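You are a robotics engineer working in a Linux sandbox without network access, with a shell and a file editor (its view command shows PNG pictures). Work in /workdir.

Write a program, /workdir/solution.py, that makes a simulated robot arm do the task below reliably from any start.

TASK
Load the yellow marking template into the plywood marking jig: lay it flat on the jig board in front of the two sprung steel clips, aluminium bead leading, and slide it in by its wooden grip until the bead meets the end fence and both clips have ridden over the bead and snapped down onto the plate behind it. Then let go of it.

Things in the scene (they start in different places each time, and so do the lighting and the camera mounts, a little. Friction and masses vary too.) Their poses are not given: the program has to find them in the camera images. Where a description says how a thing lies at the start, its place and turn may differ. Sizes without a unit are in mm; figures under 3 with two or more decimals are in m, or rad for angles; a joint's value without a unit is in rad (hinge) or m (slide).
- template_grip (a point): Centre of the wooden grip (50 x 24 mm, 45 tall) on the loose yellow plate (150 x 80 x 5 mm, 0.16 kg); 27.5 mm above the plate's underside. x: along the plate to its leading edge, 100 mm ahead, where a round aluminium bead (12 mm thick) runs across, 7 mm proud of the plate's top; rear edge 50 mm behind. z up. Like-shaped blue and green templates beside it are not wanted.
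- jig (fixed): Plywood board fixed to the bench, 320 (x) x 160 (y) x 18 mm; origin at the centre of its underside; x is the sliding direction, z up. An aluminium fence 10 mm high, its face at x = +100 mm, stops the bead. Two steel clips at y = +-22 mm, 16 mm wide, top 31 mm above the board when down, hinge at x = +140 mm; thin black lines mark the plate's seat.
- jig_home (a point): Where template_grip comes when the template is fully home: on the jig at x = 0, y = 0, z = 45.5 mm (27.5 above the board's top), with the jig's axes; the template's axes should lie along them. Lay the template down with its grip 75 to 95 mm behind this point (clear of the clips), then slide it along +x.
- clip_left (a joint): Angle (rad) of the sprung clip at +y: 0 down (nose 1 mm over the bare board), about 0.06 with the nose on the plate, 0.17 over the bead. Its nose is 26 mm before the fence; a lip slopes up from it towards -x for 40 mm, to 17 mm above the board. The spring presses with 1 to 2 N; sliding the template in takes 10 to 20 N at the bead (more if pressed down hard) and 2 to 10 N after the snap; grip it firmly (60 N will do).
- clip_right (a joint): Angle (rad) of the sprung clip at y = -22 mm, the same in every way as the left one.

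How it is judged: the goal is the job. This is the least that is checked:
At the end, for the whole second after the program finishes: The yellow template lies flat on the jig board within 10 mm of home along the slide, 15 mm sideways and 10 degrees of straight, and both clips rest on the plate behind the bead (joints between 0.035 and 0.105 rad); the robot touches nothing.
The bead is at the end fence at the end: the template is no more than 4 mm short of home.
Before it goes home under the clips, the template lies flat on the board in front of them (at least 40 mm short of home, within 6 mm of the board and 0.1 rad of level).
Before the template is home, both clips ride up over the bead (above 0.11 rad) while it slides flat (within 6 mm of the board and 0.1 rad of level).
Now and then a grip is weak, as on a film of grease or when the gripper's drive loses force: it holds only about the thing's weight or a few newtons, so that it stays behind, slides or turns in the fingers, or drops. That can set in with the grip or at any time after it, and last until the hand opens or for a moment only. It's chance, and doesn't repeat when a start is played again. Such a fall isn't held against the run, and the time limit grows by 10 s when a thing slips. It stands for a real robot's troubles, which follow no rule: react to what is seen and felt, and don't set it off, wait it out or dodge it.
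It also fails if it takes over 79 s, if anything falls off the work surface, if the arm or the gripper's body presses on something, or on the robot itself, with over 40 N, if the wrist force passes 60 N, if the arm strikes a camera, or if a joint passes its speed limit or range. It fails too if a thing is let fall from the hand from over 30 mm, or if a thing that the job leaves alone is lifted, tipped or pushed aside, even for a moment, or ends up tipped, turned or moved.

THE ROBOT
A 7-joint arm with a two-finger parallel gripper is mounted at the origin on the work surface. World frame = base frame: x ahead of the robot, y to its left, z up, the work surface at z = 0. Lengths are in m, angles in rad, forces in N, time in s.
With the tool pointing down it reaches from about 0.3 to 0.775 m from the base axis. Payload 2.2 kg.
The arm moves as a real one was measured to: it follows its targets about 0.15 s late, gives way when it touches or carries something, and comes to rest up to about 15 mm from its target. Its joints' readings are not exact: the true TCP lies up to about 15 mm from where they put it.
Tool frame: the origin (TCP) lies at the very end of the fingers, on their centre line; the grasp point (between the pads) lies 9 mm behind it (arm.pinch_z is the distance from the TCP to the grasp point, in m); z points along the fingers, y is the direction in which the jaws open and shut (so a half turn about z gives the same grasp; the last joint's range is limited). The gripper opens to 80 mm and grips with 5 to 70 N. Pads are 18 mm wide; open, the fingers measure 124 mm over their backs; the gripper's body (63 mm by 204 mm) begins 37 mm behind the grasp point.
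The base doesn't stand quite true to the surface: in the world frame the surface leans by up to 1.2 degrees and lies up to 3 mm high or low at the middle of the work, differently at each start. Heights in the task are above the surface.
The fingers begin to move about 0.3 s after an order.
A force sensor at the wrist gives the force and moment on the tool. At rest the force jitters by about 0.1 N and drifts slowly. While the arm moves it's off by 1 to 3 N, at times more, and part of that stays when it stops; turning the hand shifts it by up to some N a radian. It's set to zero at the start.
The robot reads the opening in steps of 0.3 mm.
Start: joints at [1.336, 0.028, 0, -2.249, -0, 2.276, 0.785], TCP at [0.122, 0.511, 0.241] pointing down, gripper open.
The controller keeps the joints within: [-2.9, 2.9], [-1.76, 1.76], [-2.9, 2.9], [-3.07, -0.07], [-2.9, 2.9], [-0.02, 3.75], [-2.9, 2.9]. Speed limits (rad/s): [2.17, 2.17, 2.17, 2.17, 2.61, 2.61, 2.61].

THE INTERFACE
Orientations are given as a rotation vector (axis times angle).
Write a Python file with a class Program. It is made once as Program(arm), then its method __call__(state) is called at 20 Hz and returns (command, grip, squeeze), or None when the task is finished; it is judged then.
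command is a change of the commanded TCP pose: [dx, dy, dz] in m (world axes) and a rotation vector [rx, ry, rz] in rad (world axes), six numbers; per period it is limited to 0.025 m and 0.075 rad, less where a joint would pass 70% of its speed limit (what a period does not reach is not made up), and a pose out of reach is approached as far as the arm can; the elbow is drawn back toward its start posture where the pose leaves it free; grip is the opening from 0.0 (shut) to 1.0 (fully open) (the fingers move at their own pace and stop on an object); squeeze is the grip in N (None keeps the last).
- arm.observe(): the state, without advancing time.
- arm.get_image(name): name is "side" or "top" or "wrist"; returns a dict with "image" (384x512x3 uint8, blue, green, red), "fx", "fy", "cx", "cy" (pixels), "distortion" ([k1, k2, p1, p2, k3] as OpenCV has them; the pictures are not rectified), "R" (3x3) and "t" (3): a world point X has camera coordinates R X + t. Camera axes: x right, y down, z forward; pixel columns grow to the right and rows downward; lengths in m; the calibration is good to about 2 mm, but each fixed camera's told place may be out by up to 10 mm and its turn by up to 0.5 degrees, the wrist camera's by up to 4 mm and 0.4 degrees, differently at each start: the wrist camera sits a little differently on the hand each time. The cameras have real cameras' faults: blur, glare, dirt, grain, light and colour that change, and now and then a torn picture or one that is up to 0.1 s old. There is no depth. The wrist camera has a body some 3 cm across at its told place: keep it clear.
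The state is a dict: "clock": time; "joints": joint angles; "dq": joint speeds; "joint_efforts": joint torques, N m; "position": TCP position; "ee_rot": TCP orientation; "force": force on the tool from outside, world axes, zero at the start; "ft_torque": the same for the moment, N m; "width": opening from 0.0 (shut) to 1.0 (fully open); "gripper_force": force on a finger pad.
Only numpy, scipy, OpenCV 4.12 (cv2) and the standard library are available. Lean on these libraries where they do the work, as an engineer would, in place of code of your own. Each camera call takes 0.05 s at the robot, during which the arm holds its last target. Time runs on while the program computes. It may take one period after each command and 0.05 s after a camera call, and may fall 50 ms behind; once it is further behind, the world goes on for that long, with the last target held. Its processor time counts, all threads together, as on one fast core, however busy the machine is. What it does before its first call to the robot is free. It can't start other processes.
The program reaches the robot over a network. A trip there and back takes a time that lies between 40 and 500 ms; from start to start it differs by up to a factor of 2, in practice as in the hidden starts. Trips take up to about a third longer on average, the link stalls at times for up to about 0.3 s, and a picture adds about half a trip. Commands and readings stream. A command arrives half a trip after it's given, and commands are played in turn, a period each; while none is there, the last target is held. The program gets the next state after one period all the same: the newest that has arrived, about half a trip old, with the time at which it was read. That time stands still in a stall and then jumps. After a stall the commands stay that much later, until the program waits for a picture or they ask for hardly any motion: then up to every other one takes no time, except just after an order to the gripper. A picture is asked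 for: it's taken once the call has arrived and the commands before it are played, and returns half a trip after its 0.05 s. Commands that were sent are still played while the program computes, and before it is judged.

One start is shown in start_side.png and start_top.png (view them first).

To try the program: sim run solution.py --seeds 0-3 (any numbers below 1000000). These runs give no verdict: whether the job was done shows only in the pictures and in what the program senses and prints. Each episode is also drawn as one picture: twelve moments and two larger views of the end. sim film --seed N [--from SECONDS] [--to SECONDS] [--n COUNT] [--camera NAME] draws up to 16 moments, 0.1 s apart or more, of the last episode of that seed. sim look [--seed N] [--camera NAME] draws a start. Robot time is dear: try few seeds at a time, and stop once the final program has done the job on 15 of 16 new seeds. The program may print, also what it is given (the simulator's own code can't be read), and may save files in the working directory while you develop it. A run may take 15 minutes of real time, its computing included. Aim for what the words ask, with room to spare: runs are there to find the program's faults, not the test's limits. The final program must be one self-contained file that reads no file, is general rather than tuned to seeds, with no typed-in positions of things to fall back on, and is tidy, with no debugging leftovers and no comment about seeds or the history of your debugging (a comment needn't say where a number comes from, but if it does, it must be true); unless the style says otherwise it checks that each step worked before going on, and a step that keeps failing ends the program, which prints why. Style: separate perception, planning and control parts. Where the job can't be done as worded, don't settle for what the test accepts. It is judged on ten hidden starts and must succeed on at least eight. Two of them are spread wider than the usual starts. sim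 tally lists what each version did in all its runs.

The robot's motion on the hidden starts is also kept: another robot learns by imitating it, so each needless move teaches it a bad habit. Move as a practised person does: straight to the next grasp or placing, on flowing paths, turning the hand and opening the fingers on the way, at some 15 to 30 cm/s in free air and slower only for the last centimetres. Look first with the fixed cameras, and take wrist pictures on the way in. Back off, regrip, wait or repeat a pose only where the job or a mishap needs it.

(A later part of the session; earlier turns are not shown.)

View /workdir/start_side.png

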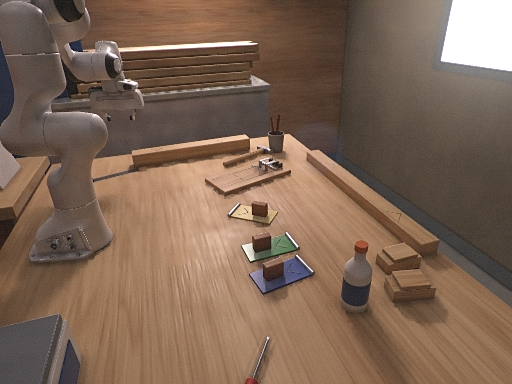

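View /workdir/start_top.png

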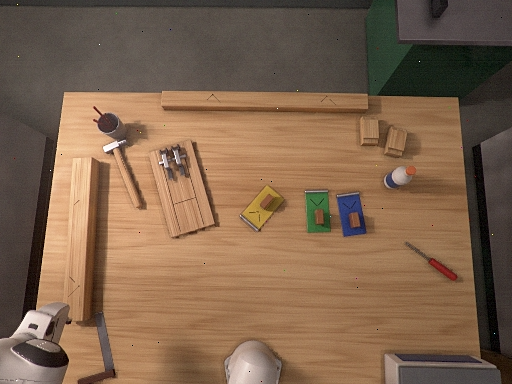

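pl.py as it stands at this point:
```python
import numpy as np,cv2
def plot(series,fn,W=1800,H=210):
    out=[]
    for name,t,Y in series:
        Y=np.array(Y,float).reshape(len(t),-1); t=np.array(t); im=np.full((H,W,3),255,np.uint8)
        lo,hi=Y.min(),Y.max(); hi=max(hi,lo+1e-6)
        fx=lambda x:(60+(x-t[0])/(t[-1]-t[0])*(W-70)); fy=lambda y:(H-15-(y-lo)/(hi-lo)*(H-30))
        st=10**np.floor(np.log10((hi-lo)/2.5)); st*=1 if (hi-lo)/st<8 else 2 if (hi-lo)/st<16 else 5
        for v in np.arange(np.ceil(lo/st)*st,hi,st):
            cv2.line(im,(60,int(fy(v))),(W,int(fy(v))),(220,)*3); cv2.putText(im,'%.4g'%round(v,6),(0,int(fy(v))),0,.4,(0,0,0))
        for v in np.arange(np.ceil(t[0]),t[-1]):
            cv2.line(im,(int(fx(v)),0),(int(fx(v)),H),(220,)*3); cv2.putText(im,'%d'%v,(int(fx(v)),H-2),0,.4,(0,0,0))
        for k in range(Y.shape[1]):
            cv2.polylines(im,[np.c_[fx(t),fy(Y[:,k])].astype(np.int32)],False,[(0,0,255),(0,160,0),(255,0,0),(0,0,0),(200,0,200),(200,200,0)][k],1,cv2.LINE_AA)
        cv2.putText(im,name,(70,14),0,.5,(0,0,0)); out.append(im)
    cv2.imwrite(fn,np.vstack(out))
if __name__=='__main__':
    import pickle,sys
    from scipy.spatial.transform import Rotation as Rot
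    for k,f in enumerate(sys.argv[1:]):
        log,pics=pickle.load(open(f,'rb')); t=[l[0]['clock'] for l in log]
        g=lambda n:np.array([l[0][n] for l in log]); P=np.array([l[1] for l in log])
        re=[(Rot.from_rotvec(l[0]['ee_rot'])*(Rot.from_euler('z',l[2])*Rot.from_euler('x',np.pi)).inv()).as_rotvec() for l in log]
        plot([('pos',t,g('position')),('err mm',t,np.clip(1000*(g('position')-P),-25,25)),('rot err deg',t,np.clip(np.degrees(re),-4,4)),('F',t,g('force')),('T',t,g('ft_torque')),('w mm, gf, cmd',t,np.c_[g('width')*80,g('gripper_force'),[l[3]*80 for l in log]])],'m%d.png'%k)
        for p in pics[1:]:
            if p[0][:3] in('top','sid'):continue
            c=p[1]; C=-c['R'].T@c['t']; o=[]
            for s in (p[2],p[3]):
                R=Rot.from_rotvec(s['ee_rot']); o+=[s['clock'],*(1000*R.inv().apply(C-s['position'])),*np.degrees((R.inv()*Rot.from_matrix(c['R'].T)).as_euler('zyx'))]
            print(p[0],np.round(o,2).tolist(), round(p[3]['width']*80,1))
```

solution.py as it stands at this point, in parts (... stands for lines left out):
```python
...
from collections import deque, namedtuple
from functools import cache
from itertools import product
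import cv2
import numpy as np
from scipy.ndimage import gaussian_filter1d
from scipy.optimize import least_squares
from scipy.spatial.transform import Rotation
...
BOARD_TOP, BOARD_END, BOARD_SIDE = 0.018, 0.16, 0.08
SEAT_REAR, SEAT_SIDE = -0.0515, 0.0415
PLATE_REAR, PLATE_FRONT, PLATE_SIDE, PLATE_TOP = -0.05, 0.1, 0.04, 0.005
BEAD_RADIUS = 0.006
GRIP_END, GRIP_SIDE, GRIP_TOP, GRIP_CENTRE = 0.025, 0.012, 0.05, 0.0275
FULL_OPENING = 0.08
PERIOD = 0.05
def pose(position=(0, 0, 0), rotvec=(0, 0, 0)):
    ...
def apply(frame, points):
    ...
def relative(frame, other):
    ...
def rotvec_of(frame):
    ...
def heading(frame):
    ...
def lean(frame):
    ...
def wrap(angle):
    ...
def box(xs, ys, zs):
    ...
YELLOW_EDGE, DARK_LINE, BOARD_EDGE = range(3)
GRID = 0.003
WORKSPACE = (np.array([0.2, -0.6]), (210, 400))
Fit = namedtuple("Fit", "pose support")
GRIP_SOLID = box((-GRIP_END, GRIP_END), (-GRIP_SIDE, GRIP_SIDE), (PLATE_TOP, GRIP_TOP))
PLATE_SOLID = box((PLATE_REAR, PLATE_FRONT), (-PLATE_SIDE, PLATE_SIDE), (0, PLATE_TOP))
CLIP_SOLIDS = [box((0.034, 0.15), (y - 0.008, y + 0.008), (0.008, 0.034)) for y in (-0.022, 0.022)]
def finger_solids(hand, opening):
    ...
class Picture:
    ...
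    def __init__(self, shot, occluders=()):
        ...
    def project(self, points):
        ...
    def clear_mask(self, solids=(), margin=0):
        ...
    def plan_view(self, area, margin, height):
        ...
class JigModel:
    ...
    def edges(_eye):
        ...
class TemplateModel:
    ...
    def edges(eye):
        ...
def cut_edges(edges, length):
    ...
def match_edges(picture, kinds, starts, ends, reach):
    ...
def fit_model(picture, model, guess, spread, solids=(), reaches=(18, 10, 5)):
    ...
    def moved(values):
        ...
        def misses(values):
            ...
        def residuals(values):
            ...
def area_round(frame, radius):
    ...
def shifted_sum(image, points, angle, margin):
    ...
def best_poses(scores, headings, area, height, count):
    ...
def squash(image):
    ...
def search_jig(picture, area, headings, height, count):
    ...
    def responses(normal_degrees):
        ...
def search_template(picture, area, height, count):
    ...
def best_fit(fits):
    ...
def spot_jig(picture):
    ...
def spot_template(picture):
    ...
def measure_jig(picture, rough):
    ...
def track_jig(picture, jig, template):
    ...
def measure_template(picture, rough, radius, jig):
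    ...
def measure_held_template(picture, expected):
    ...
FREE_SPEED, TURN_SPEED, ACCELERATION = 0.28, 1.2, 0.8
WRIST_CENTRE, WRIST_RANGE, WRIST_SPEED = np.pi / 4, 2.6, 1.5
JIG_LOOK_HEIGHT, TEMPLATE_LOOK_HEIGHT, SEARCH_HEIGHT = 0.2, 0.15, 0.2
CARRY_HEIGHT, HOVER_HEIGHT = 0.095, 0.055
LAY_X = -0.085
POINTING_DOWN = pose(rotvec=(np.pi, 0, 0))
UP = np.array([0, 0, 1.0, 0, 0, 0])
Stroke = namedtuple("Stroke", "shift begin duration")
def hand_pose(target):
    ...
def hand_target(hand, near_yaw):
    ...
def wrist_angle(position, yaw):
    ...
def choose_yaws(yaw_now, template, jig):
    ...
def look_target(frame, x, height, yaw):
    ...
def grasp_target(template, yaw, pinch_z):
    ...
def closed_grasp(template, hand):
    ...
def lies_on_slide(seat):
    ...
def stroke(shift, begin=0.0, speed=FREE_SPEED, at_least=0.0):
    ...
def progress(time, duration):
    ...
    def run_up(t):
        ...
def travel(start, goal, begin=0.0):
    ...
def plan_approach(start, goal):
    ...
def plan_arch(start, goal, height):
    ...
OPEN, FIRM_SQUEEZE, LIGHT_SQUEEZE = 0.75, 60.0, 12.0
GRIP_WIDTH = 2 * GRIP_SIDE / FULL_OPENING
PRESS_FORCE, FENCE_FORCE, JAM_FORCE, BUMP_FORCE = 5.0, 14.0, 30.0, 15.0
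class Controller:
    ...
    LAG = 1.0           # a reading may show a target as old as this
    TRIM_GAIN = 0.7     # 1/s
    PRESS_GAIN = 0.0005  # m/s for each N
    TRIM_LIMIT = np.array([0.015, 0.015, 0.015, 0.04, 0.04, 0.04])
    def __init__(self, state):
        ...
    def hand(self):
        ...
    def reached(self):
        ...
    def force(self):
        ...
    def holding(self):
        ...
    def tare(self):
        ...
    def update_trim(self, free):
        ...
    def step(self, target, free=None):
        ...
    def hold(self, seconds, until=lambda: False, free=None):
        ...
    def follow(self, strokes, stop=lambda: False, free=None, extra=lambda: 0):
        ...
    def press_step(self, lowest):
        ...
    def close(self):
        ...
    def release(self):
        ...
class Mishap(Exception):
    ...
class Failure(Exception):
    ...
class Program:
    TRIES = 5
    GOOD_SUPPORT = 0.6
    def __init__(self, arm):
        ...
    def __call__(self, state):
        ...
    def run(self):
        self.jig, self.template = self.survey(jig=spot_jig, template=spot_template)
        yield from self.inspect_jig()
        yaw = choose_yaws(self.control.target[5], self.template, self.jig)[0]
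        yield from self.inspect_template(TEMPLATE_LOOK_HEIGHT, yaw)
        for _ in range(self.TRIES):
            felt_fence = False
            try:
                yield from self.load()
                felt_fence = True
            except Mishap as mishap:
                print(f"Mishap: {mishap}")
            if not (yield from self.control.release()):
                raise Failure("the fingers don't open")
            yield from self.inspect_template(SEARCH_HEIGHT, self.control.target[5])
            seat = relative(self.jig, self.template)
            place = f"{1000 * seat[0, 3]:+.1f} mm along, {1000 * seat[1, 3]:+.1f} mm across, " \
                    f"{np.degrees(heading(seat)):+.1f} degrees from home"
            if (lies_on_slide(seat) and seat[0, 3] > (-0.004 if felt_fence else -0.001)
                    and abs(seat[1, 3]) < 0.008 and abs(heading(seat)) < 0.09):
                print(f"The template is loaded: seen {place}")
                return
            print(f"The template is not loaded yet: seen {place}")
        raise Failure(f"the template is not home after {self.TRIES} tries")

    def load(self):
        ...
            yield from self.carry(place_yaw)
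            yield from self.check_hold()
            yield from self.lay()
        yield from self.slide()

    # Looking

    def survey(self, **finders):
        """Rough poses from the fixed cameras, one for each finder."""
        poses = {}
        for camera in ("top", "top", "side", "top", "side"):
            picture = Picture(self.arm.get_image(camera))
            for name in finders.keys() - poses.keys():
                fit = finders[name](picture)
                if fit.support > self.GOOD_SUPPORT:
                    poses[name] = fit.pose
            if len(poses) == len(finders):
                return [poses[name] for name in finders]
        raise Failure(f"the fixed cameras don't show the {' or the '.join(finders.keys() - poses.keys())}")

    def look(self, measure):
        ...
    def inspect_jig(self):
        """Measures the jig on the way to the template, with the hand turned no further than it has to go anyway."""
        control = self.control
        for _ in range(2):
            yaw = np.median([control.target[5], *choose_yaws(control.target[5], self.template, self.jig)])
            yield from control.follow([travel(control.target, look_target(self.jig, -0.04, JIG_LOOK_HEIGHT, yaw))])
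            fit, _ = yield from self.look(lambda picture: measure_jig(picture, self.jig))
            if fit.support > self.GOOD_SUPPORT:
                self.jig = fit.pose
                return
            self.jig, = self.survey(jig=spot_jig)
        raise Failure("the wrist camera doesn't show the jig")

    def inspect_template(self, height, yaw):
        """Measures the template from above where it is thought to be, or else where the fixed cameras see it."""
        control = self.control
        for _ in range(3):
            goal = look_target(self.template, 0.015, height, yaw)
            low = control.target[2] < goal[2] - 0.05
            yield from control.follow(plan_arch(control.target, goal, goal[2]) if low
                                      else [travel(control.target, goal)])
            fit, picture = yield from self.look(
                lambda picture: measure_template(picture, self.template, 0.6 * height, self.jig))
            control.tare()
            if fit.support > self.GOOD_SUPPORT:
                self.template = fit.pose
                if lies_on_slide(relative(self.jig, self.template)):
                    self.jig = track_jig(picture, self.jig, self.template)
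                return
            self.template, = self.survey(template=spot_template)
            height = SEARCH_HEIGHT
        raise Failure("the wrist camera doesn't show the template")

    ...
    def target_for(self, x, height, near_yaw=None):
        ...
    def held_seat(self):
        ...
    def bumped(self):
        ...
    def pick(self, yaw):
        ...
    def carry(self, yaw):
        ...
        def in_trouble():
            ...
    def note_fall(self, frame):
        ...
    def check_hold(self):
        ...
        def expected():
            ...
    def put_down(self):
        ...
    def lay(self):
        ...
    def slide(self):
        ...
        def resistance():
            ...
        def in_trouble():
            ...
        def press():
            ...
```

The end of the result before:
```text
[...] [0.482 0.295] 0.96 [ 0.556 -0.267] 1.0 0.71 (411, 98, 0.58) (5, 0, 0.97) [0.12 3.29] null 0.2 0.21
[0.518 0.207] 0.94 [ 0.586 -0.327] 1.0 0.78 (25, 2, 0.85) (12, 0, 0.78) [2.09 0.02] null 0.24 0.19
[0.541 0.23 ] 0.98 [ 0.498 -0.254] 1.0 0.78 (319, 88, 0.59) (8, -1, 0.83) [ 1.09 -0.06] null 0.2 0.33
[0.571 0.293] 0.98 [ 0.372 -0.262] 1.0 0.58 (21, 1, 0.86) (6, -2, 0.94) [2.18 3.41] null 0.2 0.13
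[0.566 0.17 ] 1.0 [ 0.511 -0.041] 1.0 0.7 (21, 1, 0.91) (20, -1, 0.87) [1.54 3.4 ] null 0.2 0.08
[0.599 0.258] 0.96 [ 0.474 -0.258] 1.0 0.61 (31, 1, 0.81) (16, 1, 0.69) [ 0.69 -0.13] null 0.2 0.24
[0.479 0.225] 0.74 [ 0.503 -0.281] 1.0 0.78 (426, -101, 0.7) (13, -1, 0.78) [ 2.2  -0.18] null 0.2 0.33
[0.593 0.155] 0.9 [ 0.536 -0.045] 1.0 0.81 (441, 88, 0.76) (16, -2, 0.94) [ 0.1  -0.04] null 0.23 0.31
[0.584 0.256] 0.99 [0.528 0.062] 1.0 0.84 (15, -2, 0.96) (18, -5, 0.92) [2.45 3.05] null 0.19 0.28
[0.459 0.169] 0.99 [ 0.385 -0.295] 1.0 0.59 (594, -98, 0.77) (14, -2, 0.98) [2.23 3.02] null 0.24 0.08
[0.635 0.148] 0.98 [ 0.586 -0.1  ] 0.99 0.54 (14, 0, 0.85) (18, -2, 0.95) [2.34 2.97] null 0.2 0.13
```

```bash
cd /workdir; python3 - <<'E'
s=open('solution.py').read()
s=s.replace('self.survey(jig=spot_jig, template=spot_template)','self.survey(("top",) * 4, jig=spot_jig, template=spot_template)')
s=s.replace('self.survey(jig=spot_jig)','self.survey(("top",) * 2, jig=spot_jig)')
s=s.replace('self.survey(template=spot_template)','self.survey(("side", "top") * 2, template=spot_template)')
s=s.replace('def survey(self, **finders)','def survey(self, cameras, **finders)').replace('for camera in ("top", "top", "side", "top", "side"):','for camera in cameras:')
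open('solution.py','w').write(s)
E
cat solution.py wrap.txt > dev.py; sim run dev.py --seeds 0-3
cat > view.py <<'E'
from solution import *
import pickle,sys
from pl import plot
rows=[]
for k,f in enumerate(sys.argv[1:]):
    log,pics,J,T=pickle.load(open(f,'rb')); t=[l[0]['clock'] for l in log]
    g=lambda n:np.array([l[0][n] for l in log]); P=np.array([l[1] for l in log])
    M=np.array([hand_target(pose(l[0]['position'],l[0]['ee_rot']),l[1][5]) for l in log])
    R=J[:3,:3]
    v=np.linalg.norm(np.diff(M[:,:3],axis=0),axis=1)/np.maximum(np.diff(t),0.03)
    plot([('pos',t,M[:,:3]),('speed',t[1:],v),('err mm jig frame',t,np.clip(1000*(M-P)[:,:3]@R,-25,25)),('rot err deg',t,np.clip(np.degrees(M-P)[:,3:],-4,4)),('trim',t,np.array([l[2] for l in log])*[1e3,1e3,1e3,57,57,57]),('F jig frame',t,np.array([l[5] for l in log])@R),('w mm, gf, cmd',t,np.c_[g('width')*80,g('gripper_force'),[l[3]*80 for l in log]])],'m%d.png'%k,H=180)
    ims=[p[1]['image'] for p in pics if p[0]=='wrist']
    while len(ims)%4: ims.append(ims[0]*0)
    rows+=[np.hstack(ims[i:i+4]) for i in range(0,len(ims),4)]
cv2.imwrite('m.png',np.vstack(rows))
E
```

```text
seed 0: ran (25.08 s, 0.69 s of it while the program computed)
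  peaks (forces smoothed over 0.04 s; joint_speed as a share of its limit): {'wrist_N': 18.45, 'joint_speed': 0.36}
  printed:
       fit [578.8 150.1  36.6] [-12.    1.3] 0.85
    inspect_jig        0.0-  4.0 F [-0.2  0.3 -0.1] 
       fit [563.8 -79.2  15.1] [-153.6    0.4] 0.94
    inspect_template   4.0-  6.2 F [0. 0. 0.] 
    pick               6.2-  8.6 F [-0.8 -0.1  0.8] hand in template [  0.5  -0.7  18.2  -0.6   0.3 179.9]
    carry              8.6- 11.7 F [-1.1 -0.8 -0.5] 
       fit [487.6 167.9  89.1] [-14.5   1.9] 0.94
    check_hold        11.7- 12.4 F [0. 0. 0.] seat [-95.9  -3.8  53.1]
    lay               12.4- 17.0 F [-0.6 -0.5  2.5] seat [-87.3  -0.3  -4. ]
    slide             17.0- 20.2 F [-14.3   2.1   9.8] seat [-1.4  0.8 -1.8]
       fit [579.2 148.6  39.1] [-11.6   0.7] 0.97
    inspect_template  21.5- 23.6 F [0. 0. 0.] 
    The template is loaded: seen -1.1 mm along, -0.1 mm across, +0.4 degrees from home
    logs/14691_7023.pkl
seed 1: ran (60.1 s, 0.81 s of it while the program computed)
  peaks (forces smoothed over 0.04 s; joint_speed as a share of its limit): {'wrist_N': 20.77, 'joint_speed': 0.36}
  printed:
       fit [598.5 154.2  27.6] [20.1  1.4] 0.83
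    inspect_jig        0.0-  4.4 F [-0.1  0.1  0.2] 
       fit [ 548.8 -110.8   11.6] [-130.4    0.3] 0.92
    inspect_template   4.4-  7.0 F [0. 0. 0.] 
    pick               7.0-  9.6 F [-0.7  0.2  2.1] hand in template [  0.5  -2.1  17.9  -0.3   0.8 179.8]
    carry              9.6- 12.8 F [-0.3 -0.1 -0.2] 
       fit [507.3 122.2  82.4] [20.2  1.6] 0.94
    check_hold        12.8- 13.7 F [0. 0. 0.] seat [-103.     2.9   52.2]
    lay               13.7- 18.5 F [-0.7 -0.6  2.5] seat [-84.6  -0.4  -4.7]
    slide             18.5- 21.4 F [-13.1  -4.3  10.5] seat [-2.  -0.1 -2.4]
       fit [602.6 149.   32.6] [20.   0.3] 0.96
    inspect_template  22.9- 25.2 F [0. 0. 0.] 
    The template is not loaded yet: seen -6.0 mm along, +0.5 mm across, +0.2 degrees from home
    pick              25.2- 28.3 F [ 0.6  0.2 -0.6] hand in template [ -5.2   2.1  21.4   0.3  -0.4 180. ]
    slide             28.3- 29.9 F [-14.   -2.6   6.8] seat [-5.3  2.5  0.1]
       fit [604.5 144.9  26.8] [20.8  0.4] 0.93
    inspect_template  31.4- 33.5 F [0. 0. 0.] 
    The template is not loaded yet: seen -7.1 mm along, -5.2 mm across, +0.8 degrees from home
    pick              33.5- 36.5 F [ 0.2  0.2 -1. ] hand in template [ -4.9   0.9  21.2   0.    0.5 180. ]
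    slide             36.5- 38.3 F [-12.7  -7.    6.8] seat [-6.3 -3.6  0.1]
       fit [605.9 142.1  26.5] [19.8  0.4] 0.97
    inspect_template  39.8- 41.9 F [0. 0. 0.] 
    The template is not loaded yet: seen -6.6 mm along, -8.4 mm across, -0.2 degrees from home
    pick              41.9- 44.9 F [-0.1  0.5 -1.2] hand in template [  -5.8    1.6   21.3   -0.     0.4 -179.9]
    slide             44.9- 46.7 F [-11.5  -9.    6.4] seat [-5.5 -5.2  0.1]
       fit [606.8 139.5  27.7] [19.7  0.3] 0.97
    inspect_template  48.1- 50.3 F [0. 0. 0.] 
    The template is not loaded yet: seen -7.0 mm along, -11.2 mm across, -0.4 degrees from home
    pick              50.3- 53.3 F [ 0.2  0.1 -0.9] hand in template [  -6.2    1.7   21.3    0.2    0.3 -180. ]
    slide             53.3- 55.0 F [-10.8 -10.8   7.4] seat [-6.2 -7.2  0.1]
       fit [606.1 141.2  27.4] [19.7  0.3] 0.96
    inspect_template  56.4- 58.5 F [0. 0. 0.] 
    The template is not loaded yet: seen -6.2 mm along, -9.3 mm across, -0.4 degrees from home
    Giving up: the template is not home after 5 tries
    logs/14735_7025.pkl
seed 2: ran (25.84 s, 0.7 s of it while the program computed)
  peaks (forces smoothed over 0.04 s; joint_speed as a share of its limit): {'wrist_N': 20.94, 'joint_speed': 0.47}
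  printed:
       fit [542.1 258.3  31. ] [-10.    0.9] 0.75
    inspect_jig        0.0-  3.9 F [-0.  -0.   0.3] 
       fit [ 465.2 -325.     5.7] [59.4  0.5] 0.93
    inspect_template   3.9-  7.4 F [0. 0. 0.] 
    pick               7.4-  9.9 F [-0.8  0.8  2.1] hand in template [ 1.2  1.2 18.4  0.2 -0.8  0.2]
    carry              9.9- 13.1 F [ 0.6  0.6 -1.3] 
       fit [456.1 270.8  81.8] [-10.    0.6] 0.94
    check_hold        13.1- 13.9 F [0. 0. 0.] seat [-87.7  -1.9  49.7]
    lay               13.9- 18.1 F [-0.7 -0.5  2.5] seat [-84.    1.3  -3.7]
    slide             18.1- 20.8 F [-17.    0.8  10.9] seat [-5.3  1.4 -2. ]
       fit [542.2 259.4  34.4] [-10.3   0.4] 0.97
    inspect_template  22.2- 24.2 F [0. 0. 0.] 
    The template is loaded: seen -3.7 mm along, -0.1 mm across, -0.5 degrees from home
    logs/14691_7027.pkl
seed 3: ran (59.08 s, 0.93 s of it while the program computed)
  peaks (forces smoothed over 0.04 s; joint_speed as a share of its limit): {'wrist_N': 20.77, 'joint_speed': 0.32}
  printed:
       fit [487.  295.9  24.4] [7.4 1. ] 0.86
    inspect_jig        0.0-  4.0 F [ 0.1 -0.1 -0.1] 
       fit [ 556.4 -266.2    8.6] [-173.4    0.4] 0.89
    inspect_template   4.0-  7.6 F [0. 0. 0.] 
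    pick               7.6- 10.3 F [-0.4  0.7  1.8] hand in template [   0.2   -0.4   18.2   -0.6   -0.7 -180. ]
    carry             10.3- 13.9 F [-0.8  0.2 -1.9] 
       fit [390.6 283.6  79.7] [4.9 2.4] 0.98
    check_hold        13.9- 14.9 F [0. 0. 0.] seat [-96.2  -2.3  57.5]
    lay               14.9- 16.8 F [-1.3 -0.8  2.9] seat [-89.6  -0.8   1.6]
    slide             16.8- 19.7 F [-14.7  -1.3  10.5] seat [-3.2  2.8  3.6]
       fit [484.9 296.5  30.1] [7.6 0.9] 0.96
    inspect_template  21.3- 23.5 F [0. 0. 0.] 
    The template is not loaded yet: seen -5.4 mm along, +2.7 mm across, +0.0 degrees from home
    pick              23.5- 26.5 F [-0.4 -0.6  0.4] hand in template [  -4.7    1.8   22.1    0.6    0.7 -179.9]
    slide             26.5- 28.4 F [-14.4   0.9   5.1] seat [-4.6  4.1  0.2]
       fit [485.2 293.7  31.1] [7.8 1. ] 0.93
    inspect_template  29.8- 32.0 F [0. 0. 0.] 
    The template is not loaded yet: seen -5.2 mm along, -0.3 mm across, +0.3 degrees from home
    pick              32.0- 35.0 F [-1.   0.8 -0.6] hand in template [-5.200e+00  2.000e-01  2.190e+01 -1.000e-01  3.000e-01 -1.798e+02]
    slide             35.0- 36.9 F [-14.1  -1.4   5.4] seat [-4.4 -0.1  0.1]
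       fit [485.4 290.4  29.8] [8.7 0.8] 0.96
    inspect_template  38.4- 40.5 F [0. 0. 0.] 
    The template is not loaded yet: seen -5.4 mm along, -3.6 mm across, +1.2 degrees from home
    pick              40.5- 43.5 F [-1.2  0.5 -0.1] hand in template [ -5.5   0.9  21.8   0.2   0.4 179.4]
    slide             43.5- 45.4 F [-14.2  -4.1   6.4] seat [-4.6 -2.5  0.2]
       fit [485.7 287.7  29.5] [8.5 1.1] 0.96
    inspect_template  46.9- 49.0 F [0. 0. 0.] 
    The template is not loaded yet: seen -5.7 mm along, -6.3 mm across, +1.0 degrees from home
    pick              49.0- 52.2 F [-1.1  0.7 -0.3] hand in template [-5.300e+00  8.000e-01  2.100e+01  1.000e-01  2.000e-01  1.794e+02]
    slide             52.2- 53.9 F [-13.7  -5.4   6.2] seat [-4.7 -4.5  0.2]
       fit [486.3 286.4  30.7] [7.5 1.2] 0.93
    inspect_template  55.3- 57.4 F [0. 0. 0.] 
    The template is not loaded yet: seen -5.0 mm along, -7.7 mm across, -0.0 degrees from home
    Giving up: the template is not home after 5 tries
    logs/14734_7029.pkl
seed 0 drawn, picture: /workdir/pics/film_22_0.png
seed 1 drawn, picture: /workdir/pics/film_22_1.png
seed 2 drawn, picture: /workdir/pics/film_22_2.png
seed 3 drawn, picture: /workdir/pics/film_22_3.png
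4 run
```

```bash
cd /workdir; python3 view.py logs/14691_7023.pkl logs/14735_7025.pkl logs/14691_7027.pkl
```

View /workdir/m.png

View /workdir/m0.png

View /workdir/pics/film_22_2.png

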